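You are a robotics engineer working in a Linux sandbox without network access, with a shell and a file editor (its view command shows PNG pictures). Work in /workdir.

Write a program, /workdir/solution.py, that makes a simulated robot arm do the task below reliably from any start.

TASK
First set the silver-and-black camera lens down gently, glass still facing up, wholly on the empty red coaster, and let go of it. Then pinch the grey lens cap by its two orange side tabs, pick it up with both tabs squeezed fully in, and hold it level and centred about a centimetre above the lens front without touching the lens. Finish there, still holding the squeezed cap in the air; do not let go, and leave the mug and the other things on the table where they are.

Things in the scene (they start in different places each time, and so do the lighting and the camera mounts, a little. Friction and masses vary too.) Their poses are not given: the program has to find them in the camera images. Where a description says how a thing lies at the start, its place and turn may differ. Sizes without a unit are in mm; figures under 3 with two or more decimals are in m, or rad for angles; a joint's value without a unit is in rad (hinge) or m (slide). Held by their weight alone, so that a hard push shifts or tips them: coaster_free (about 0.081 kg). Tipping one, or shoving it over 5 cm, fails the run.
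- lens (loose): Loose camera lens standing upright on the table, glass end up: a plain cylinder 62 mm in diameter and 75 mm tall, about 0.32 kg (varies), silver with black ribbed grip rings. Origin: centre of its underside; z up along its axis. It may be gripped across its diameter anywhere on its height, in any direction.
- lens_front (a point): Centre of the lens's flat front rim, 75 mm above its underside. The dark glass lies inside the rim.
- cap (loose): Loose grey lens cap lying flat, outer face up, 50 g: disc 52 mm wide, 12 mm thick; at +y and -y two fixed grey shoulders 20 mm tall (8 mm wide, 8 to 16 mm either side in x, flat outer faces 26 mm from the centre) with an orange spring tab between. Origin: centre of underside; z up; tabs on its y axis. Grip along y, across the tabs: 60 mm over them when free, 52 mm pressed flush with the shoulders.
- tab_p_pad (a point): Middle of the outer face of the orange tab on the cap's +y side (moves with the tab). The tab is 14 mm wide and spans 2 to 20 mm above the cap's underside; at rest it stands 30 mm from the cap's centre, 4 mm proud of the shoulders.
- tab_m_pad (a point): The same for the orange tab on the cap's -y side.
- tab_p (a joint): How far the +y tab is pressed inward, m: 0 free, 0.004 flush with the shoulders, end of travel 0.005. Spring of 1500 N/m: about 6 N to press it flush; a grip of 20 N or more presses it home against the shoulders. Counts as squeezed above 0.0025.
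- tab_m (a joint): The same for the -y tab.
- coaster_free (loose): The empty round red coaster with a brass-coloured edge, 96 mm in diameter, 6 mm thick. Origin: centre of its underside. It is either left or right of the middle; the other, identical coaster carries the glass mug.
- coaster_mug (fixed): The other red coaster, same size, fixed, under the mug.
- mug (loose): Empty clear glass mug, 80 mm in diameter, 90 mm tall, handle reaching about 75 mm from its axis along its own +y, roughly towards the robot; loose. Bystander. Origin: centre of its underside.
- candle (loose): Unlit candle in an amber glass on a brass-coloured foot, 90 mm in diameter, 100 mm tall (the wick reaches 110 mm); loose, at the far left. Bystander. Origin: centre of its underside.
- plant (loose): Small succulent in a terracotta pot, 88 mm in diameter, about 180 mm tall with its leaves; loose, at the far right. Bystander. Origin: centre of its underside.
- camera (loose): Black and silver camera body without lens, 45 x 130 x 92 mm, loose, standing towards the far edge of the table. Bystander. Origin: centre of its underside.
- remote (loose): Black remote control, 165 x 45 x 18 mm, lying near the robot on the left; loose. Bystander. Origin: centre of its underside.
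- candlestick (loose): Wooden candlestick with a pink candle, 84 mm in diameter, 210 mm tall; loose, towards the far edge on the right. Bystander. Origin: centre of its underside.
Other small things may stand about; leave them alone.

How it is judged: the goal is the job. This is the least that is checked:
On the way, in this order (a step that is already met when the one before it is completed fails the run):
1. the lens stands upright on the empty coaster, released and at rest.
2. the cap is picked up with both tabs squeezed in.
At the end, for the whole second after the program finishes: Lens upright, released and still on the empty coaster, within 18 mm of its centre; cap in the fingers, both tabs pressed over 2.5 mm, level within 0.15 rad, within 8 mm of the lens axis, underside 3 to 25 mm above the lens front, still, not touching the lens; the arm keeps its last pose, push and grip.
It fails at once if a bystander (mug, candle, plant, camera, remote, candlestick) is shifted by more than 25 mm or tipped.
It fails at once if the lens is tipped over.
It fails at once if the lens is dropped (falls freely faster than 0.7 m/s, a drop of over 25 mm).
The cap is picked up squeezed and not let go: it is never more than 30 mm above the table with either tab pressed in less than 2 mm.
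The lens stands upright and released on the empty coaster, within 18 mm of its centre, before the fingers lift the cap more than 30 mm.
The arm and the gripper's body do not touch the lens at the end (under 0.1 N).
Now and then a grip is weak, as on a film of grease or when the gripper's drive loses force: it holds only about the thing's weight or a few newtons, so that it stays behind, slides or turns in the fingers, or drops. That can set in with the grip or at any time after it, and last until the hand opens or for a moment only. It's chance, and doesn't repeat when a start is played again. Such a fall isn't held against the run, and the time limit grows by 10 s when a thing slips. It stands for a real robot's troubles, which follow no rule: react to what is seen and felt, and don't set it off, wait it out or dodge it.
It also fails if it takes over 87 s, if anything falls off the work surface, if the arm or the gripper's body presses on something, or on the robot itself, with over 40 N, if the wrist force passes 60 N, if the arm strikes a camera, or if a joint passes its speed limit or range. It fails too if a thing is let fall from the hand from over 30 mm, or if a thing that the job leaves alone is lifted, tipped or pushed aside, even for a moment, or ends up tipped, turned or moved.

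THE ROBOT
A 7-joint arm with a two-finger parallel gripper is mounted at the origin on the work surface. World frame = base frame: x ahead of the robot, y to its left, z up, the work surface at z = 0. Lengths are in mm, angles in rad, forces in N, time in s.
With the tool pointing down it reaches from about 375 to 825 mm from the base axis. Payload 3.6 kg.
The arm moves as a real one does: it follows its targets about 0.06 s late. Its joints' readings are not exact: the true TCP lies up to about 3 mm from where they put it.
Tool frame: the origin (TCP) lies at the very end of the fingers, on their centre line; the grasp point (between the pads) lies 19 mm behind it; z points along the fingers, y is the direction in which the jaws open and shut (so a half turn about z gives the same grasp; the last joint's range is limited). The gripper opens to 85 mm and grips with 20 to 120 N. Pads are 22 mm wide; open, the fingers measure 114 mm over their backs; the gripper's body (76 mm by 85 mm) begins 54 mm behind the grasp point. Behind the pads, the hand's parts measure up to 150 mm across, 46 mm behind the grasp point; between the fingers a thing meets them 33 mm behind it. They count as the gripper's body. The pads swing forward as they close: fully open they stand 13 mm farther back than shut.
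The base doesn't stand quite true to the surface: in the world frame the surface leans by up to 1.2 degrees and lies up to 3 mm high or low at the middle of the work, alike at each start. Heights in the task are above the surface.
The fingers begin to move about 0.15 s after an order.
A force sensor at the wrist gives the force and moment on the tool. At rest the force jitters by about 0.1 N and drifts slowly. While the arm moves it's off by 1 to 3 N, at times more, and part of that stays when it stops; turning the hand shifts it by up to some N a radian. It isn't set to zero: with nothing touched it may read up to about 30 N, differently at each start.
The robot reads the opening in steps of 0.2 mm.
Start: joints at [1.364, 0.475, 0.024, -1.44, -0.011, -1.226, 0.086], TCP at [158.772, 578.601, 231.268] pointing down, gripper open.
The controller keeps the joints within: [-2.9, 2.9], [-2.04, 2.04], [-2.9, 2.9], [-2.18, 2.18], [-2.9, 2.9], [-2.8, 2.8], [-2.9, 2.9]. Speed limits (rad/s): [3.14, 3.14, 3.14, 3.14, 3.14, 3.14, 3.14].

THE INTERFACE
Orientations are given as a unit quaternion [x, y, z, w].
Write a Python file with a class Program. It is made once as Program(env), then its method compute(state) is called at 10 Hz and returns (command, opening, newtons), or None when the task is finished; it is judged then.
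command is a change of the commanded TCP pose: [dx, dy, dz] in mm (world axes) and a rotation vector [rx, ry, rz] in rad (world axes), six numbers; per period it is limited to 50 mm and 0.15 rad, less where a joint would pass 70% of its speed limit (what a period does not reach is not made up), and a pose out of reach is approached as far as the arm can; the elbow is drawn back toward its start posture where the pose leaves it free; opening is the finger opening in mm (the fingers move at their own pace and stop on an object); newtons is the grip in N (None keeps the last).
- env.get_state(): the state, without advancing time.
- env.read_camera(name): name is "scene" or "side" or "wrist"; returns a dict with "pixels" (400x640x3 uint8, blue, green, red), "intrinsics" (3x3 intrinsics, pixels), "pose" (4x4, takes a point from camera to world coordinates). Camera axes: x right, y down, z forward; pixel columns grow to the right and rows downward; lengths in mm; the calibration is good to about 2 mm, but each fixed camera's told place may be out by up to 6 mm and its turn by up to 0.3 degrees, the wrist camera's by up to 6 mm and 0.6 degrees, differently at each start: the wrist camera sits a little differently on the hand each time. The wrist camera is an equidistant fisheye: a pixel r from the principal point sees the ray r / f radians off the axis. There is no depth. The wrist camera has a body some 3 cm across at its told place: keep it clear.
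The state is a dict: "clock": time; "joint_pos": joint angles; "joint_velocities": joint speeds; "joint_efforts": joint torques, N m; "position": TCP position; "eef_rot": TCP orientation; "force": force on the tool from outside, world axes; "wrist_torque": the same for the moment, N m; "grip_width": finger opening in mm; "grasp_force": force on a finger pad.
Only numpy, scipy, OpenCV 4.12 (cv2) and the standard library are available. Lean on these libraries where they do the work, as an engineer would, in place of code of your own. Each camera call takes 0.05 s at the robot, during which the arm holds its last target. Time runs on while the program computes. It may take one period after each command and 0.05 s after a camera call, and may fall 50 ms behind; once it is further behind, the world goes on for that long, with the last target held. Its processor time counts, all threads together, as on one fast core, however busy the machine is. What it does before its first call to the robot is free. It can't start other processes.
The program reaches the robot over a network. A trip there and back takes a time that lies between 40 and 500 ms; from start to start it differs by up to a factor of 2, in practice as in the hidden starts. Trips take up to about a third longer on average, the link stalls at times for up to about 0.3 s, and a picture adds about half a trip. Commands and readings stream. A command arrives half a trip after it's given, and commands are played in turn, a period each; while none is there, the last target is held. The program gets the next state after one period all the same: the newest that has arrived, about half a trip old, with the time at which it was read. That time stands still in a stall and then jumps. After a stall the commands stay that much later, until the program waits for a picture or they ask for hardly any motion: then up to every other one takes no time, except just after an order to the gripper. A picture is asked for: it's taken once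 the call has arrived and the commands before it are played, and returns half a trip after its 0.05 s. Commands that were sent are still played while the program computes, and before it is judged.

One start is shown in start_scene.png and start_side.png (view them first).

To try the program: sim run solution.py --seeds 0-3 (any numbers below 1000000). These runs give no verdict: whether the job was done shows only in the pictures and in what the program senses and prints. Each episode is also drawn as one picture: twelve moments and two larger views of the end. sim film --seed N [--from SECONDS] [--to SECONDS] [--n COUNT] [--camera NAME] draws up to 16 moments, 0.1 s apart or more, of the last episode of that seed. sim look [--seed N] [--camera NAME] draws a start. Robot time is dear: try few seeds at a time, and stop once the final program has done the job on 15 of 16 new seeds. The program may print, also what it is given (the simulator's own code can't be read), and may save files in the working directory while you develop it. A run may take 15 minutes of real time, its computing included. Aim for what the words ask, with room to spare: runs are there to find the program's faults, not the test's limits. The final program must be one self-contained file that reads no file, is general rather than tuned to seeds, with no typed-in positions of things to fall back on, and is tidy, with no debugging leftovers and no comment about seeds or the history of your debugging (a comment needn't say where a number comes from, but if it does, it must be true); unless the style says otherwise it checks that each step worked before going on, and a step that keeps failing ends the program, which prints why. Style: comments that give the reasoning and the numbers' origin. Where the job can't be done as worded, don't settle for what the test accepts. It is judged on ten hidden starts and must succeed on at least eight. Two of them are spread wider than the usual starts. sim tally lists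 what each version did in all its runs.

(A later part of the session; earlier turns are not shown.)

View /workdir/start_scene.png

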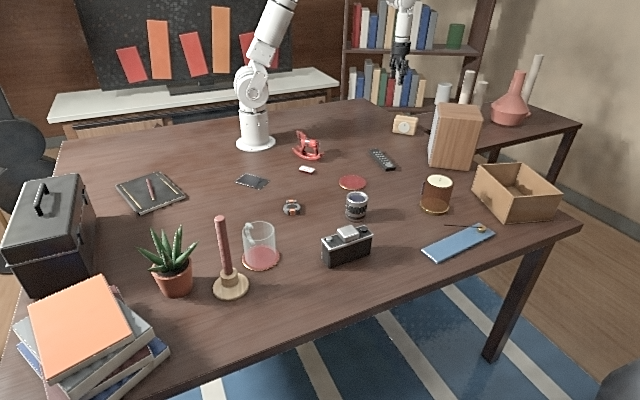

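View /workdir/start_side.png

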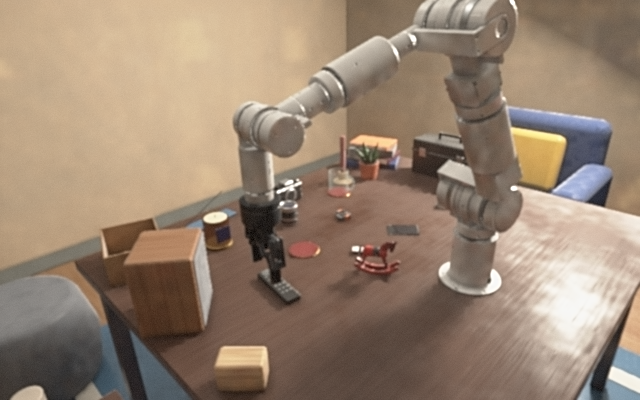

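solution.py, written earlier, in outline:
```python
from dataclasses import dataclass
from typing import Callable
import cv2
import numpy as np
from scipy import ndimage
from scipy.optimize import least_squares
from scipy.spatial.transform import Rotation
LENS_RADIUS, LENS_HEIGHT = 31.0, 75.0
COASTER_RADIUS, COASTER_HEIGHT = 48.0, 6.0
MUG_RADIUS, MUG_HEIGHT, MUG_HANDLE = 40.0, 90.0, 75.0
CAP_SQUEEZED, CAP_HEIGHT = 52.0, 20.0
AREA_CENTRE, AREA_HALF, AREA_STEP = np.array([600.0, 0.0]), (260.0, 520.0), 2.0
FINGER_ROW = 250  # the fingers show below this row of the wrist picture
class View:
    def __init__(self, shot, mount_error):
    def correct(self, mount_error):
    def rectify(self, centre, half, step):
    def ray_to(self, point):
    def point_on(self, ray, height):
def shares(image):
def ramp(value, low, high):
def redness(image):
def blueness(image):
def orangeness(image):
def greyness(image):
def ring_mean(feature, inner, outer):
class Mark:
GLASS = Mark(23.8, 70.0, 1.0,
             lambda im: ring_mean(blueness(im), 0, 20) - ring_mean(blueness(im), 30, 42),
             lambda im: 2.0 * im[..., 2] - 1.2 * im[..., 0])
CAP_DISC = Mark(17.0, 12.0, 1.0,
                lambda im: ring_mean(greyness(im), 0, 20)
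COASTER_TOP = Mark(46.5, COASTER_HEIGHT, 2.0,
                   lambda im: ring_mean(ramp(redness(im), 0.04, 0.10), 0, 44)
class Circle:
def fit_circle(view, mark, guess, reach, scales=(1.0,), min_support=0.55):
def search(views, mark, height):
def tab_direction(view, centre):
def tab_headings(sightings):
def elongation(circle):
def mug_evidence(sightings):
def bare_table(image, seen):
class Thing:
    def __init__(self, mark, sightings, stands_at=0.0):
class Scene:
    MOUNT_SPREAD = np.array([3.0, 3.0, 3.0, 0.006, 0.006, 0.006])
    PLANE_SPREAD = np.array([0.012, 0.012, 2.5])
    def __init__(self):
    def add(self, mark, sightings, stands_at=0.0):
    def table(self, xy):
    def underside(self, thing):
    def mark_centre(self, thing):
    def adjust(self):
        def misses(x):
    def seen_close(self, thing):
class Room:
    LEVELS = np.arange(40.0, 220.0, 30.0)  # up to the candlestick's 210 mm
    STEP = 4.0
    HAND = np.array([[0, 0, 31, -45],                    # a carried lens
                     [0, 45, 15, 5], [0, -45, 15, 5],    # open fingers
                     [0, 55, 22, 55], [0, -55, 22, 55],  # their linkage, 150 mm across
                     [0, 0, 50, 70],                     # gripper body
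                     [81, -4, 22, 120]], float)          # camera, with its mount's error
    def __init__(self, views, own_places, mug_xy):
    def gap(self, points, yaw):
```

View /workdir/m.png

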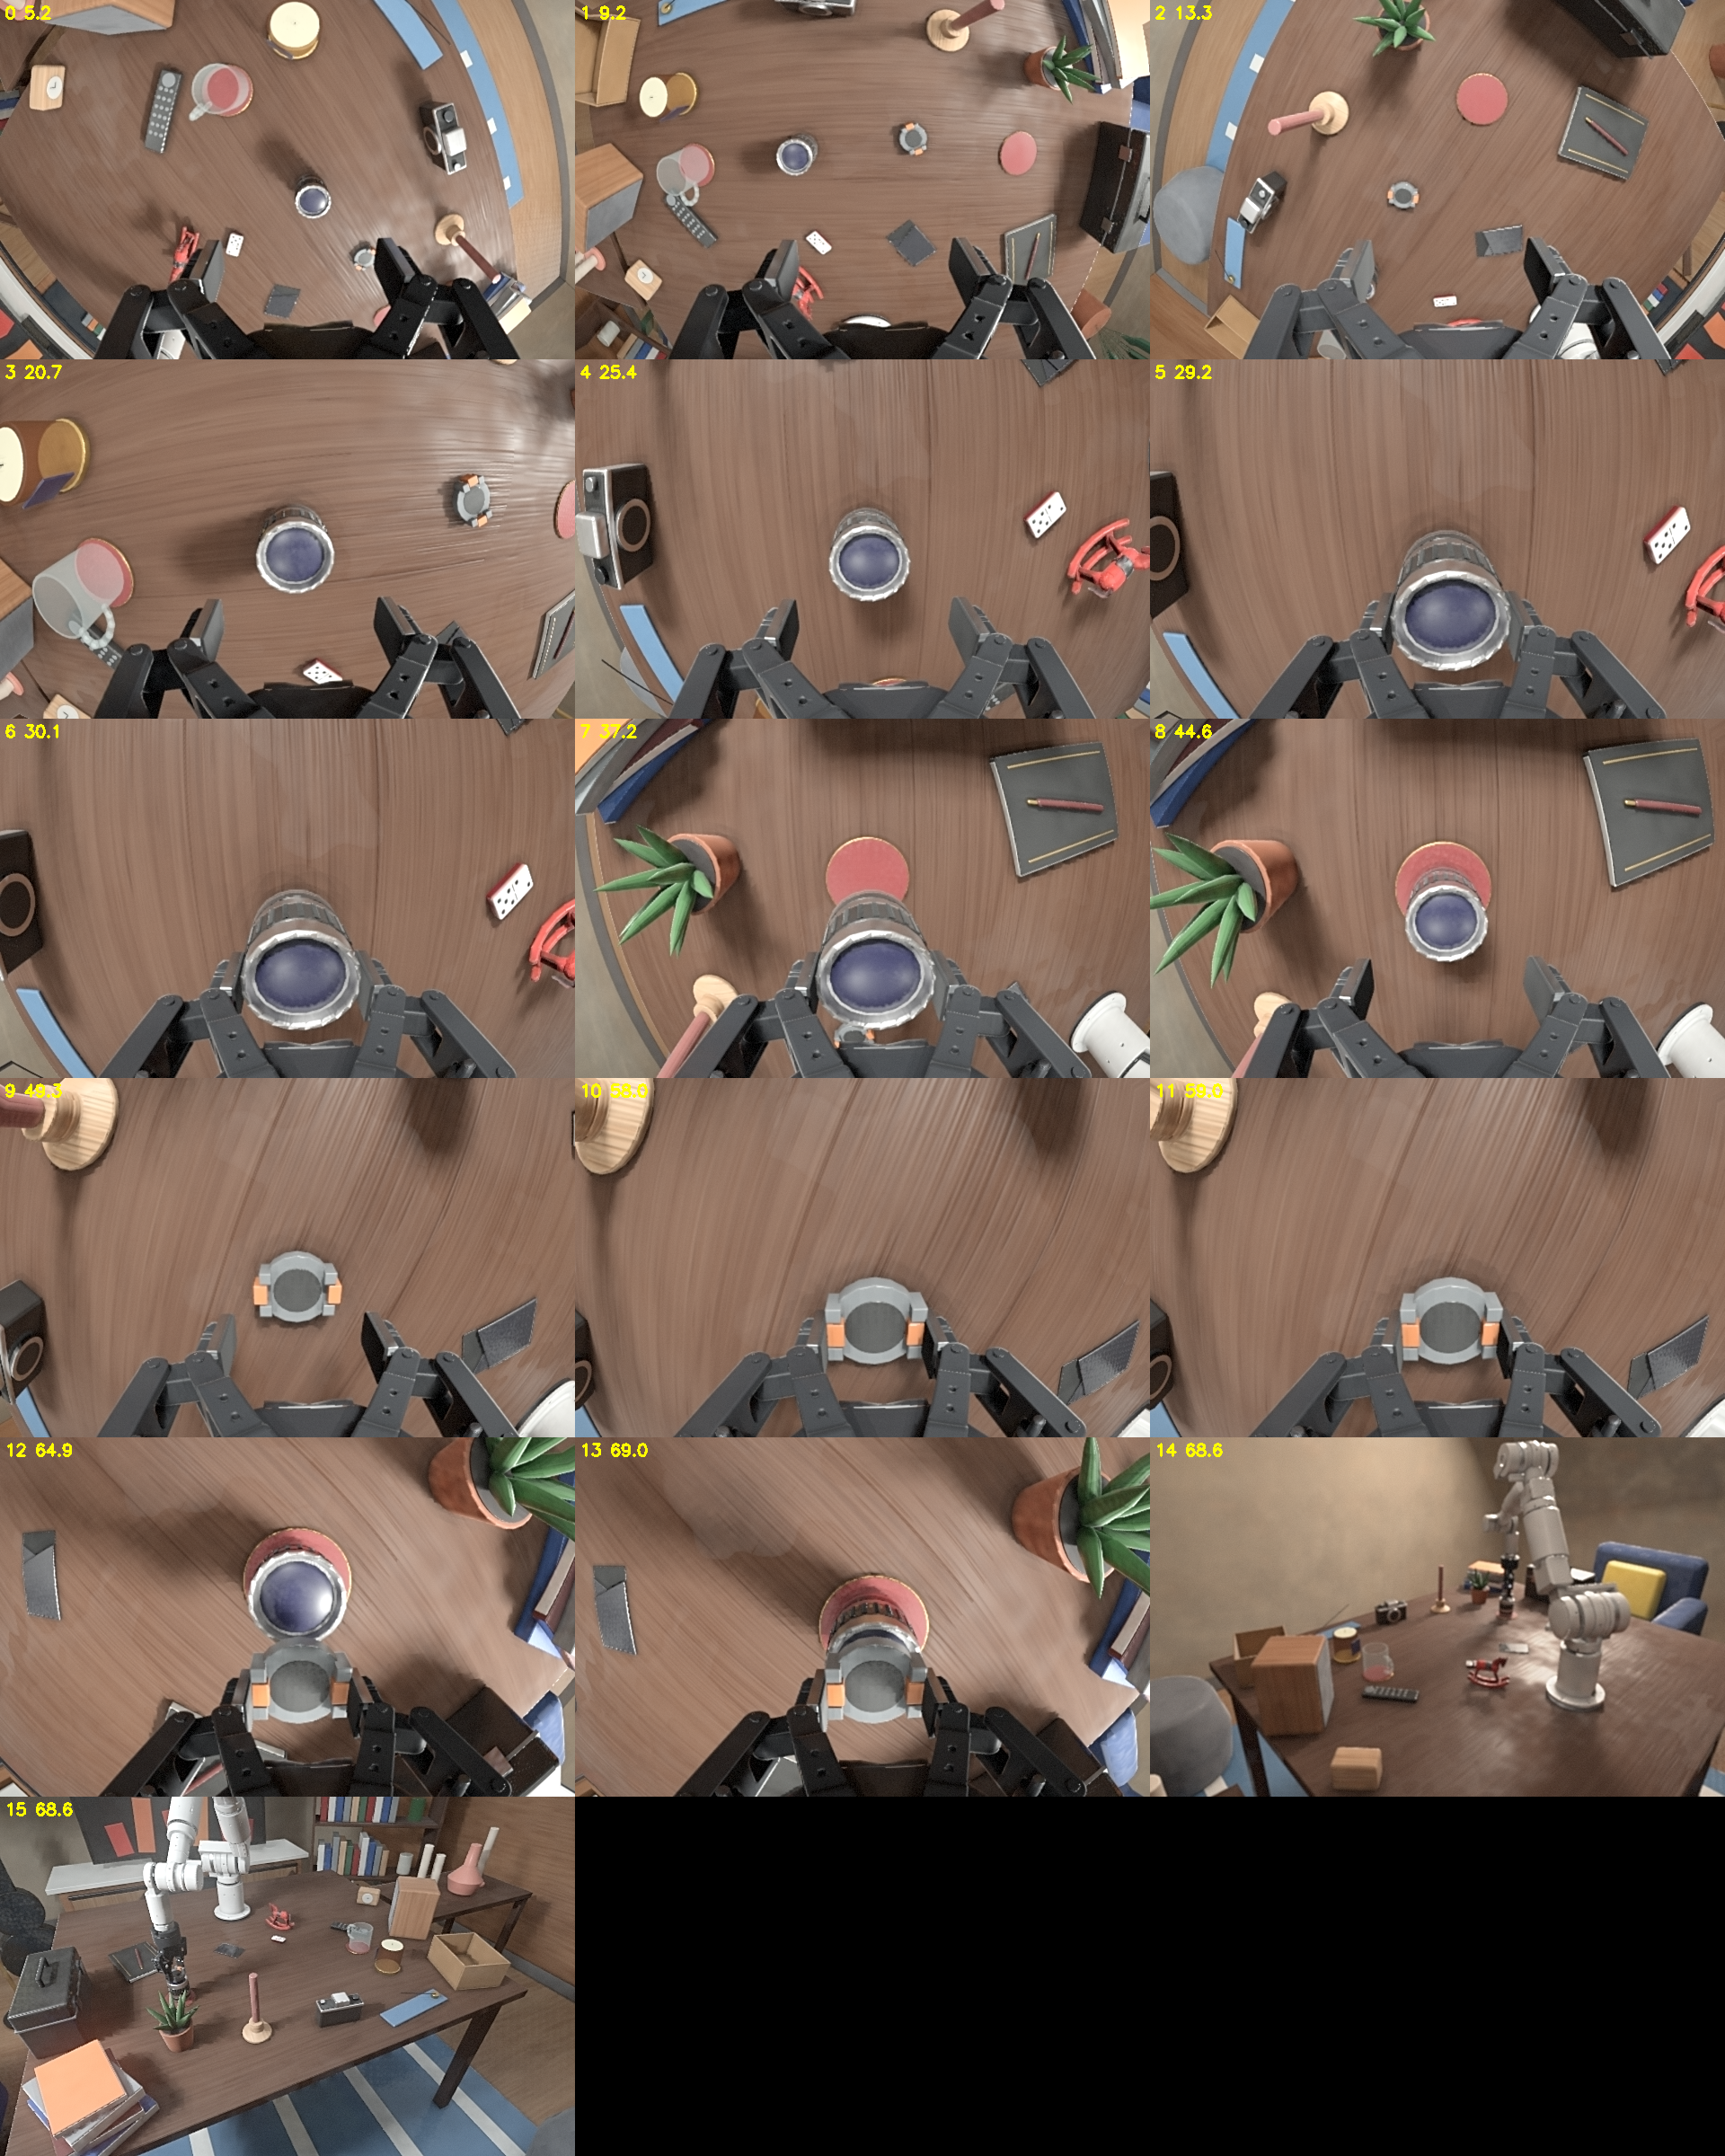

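```bash
cd /workdir; python3 -c "
import pickle,cv2,numpy as np
np.set_printoptions(precision=3,suppress=True,linewidth=170)
V,L,D=pickle.load(open('data/r0.pkl','rb'))
for st,g,o in L[22:50]+L[195:225]: print(round(st['clock'],2),st['position']-g,st['joint_velocities'])
from solution import *
vs=[View(v[0],V[-3][2]) for v in V[:3]]
o=[]
for v in vs:
    im,xy,m=v.rectify(np.r_[AREA_CENTRE,100],AREA_HALF,2);o.append(np.uint8(im*~bare_table(im,m)[...,None]*m[...,None]))
d=[cv2.resize(cv2.cvtColor(np.uint8(np.clip(x*5,0,255)),8),(521,261)) for x in D]
cv2.imwrite('m.png',np.vstack([np.hstack(o),np.hstack(d[:3]),np.hstack(d[3:])]))
"
```

View /workdir/m.png

```text
2.12 [-71.858  62.689 -13.398] [-0.645  0.18  -0.052  0.404  0.049 -0.221 -0.486]
2.19 [-62.324  53.527 -11.077] [-0.601  0.194 -0.025  0.417  0.035 -0.225 -0.41 ]
2.3 [-41.324  33.825  -6.054] [-0.512  0.191  0.004  0.397  0.028 -0.207 -0.324]
2.42 [-18.847  11.932  -0.594] [-0.398  0.159  0.051  0.331  0.015 -0.168 -0.218]
2.52 [-7.723  1.502  1.99 ] [-0.272  0.111  0.074  0.237  0.001 -0.125 -0.132]
2.62 [-0.972 -2.727  3.045] [-0.101  0.051  0.094  0.094  0.001 -0.047 -0.033]
2.72 [ 0.356 -2.1    2.727] [-0.021  0.005  0.084  0.004 -0.03  -0.004  0.   ]
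2.82 [ 0.228 -0.255  2.384] [-0.023  0.     0.074 -0.    -0.036 -0.     0.025]
2.9 [0.345 0.64  2.163] [-0.029  0.001  0.069  0.    -0.032  0.002  0.025]
3.02 [0.753 1.332 1.841] [-0.036  0.001  0.066  0.    -0.029  0.001  0.022]
3.12 [1.174 1.607 1.602] [-0.037 -0.     0.063 -0.    -0.027 -0.     0.021]
3.22 [1.203 1.558 0.847] [-0.038 -0.     0.061 -0.025 -0.025  0.001  0.02 ]
3.33 [0.854 1.278 0.344] [-0.036 -0.021  0.058 -0.019 -0.025 -0.     0.019]
3.42 [0.719 1.068 0.788] [-0.035 -0.022  0.055 -0.016 -0.023  0.005  0.018]
3.52 [0.596 0.935 1.192] [-0.033 -0.018  0.054 -0.014 -0.023  0.005  0.017]
3.62 [0.512 0.86  1.443] [-0.031 -0.015  0.051 -0.012 -0.021  0.003  0.015]
3.7 [0.475 0.828 1.548] [-0.031 -0.012  0.05  -0.012 -0.021  0.003  0.016]
3.83 [0.445 0.796 1.636] [-0.029 -0.01   0.049 -0.011 -0.019  0.002  0.015]
3.92 [0.434 0.792 1.655] [-0.028 -0.01   0.047 -0.009 -0.019  0.001  0.014]
4.01 [0.43 0.79 1.66] [-0.027 -0.008  0.044 -0.009 -0.018  0.001  0.014]
4.1 [0.428 0.789 1.661] [-0.026 -0.007  0.043 -0.008 -0.017  0.001  0.014]
4.22 [0.427 0.792 1.659] [-0.025 -0.008  0.041 -0.008 -0.017  0.002  0.013]
4.33 [0.429 0.79  1.656] [-0.025 -0.007  0.039 -0.007 -0.016  0.002  0.011]
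4.42 [0.43  0.793 1.654] [-0.023 -0.007  0.038 -0.008 -0.015  0.002  0.012]
4.53 [0.429 0.794 1.655] [-0.022 -0.006  0.037 -0.007 -0.014  0.001  0.011]
4.62 [0.43  0.792 1.654] [-0.021 -0.006  0.036 -0.006 -0.014  0.001  0.011]
4.72 [0.429 0.794 1.655] [-0.021 -0.006  0.034 -0.006 -0.013  0.001  0.011]
4.82 [0.429 0.795 1.654] [-0.021 -0.006  0.033 -0.006 -0.013  0.001  0.01 ]
21.01 [ 0.045 -0.039  1.371] [ 0.043  0.012 -0.062  0.014  0.032  0.001  0.121]
21.13 [ 0.065 -0.37   1.765] [ 0.098  0.028 -0.141  0.027  0.075 -0.001  0.414]
21.23 [ 0.036 -0.693  2.155] [ 0.128  0.038 -0.18   0.034  0.098 -0.     0.594]
21.33 [-0.032 -1.086  2.393] [ 0.158  0.049 -0.224  0.042  0.124 -0.     0.79 ]
21.43 [-0.124 -1.385  2.59 ] [ 0.179  0.058 -0.252  0.047  0.142 -0.     0.934]
21.52 [-0.22  -1.548  2.773] [ 0.192  0.064 -0.269  0.052  0.154 -0.001  1.04 ]
21.61 [-0.308 -1.575  2.957] [ 0.195  0.067 -0.27   0.052  0.154 -0.002  1.111]
21.73 [-0.402 -1.532  2.793] [ 0.199  0.072 -0.28   0.054  0.171 -0.     1.147]
21.82 [-0.431 -1.507  2.748] [ 0.197  0.076 -0.279  0.053  0.172 -0.001  1.166]
21.91 [-0.415 -1.463  2.7  ] [ 0.189  0.076 -0.27   0.051  0.17  -0.     1.172]
22.02 [-0.347 -1.425  2.277] [ 0.169  0.073 -0.245  0.047  0.159  0.     1.108]
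22.12 [-0.264 -1.393  1.984] [ 0.15   0.068 -0.219  0.042  0.145  0.     1.015]
22.15 [-0.23  -1.371  2.012] [ 0.139  0.063 -0.202  0.038  0.135 -0.     0.958]
22.15 [-0.229 -1.364  2.112] [ 0.139  0.063 -0.202  0.038  0.135 -0.     0.958]
22.41 [-0.167 -1.133  0.7  ] [ 0.017  0.004 -0.016  0.003  0.011 -0.     0.096]
22.52 [-0.123 -1.073  0.668] [ 0.045  0.025 -0.074  0.013  0.052  0.     0.502]
22.63 [-0.216 -1.118  0.245] [ 0.023  0.013 -0.032  0.004  0.024 -0.001  0.443]
22.73 [-0.073 -1.066  0.15 ] [-0.002  0.     0.     0.001  0.     0.016  0.201]
22.83 [ 0.399 -0.381 -0.247] [-0.037 -0.     0.076  0.    -0.055  0.013  0.059]
22.92 [ 0.953  0.302 -0.736] [-0.045  0.     0.079  0.    -0.055  0.011  0.043]
23.02 [ 1.036  0.566 -1.123] [-0.048 -0.026  0.074 -0.026 -0.052  0.008  0.04 ]
23.13 [ 0.574  0.363 -0.851] [-0.049 -0.032  0.071 -0.024 -0.048  0.008  0.038]
23.21 [ 0.398  0.254 -0.571] [-0.047 -0.029  0.068 -0.022 -0.046  0.008  0.037]
23.33 [ 0.224  0.124 -0.227] [-0.045 -0.023  0.063 -0.018 -0.043  0.007  0.036]
23.43 [ 0.149  0.061 -0.081] [-0.043 -0.019  0.062 -0.017 -0.041  0.007  0.035]
23.53 [ 0.099  0.023 -0.011] [-0.04  -0.017  0.059 -0.014 -0.038  0.005  0.033]
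23.62 [0.069 0.007 0.012] [-0.04  -0.016  0.057 -0.014 -0.037  0.006  0.033]
23.73 [ 0.043 -0.005  0.02 ] [-0.038 -0.014  0.055 -0.013 -0.035  0.004  0.032]
23.81 [ 0.031 -0.005  0.02 ] [-0.037 -0.013  0.054 -0.012 -0.034  0.005  0.03 ]
23.92 [ 0.02  -0.004  0.015] [-0.035 -0.013  0.052 -0.012 -0.033  0.005  0.03 ]
```

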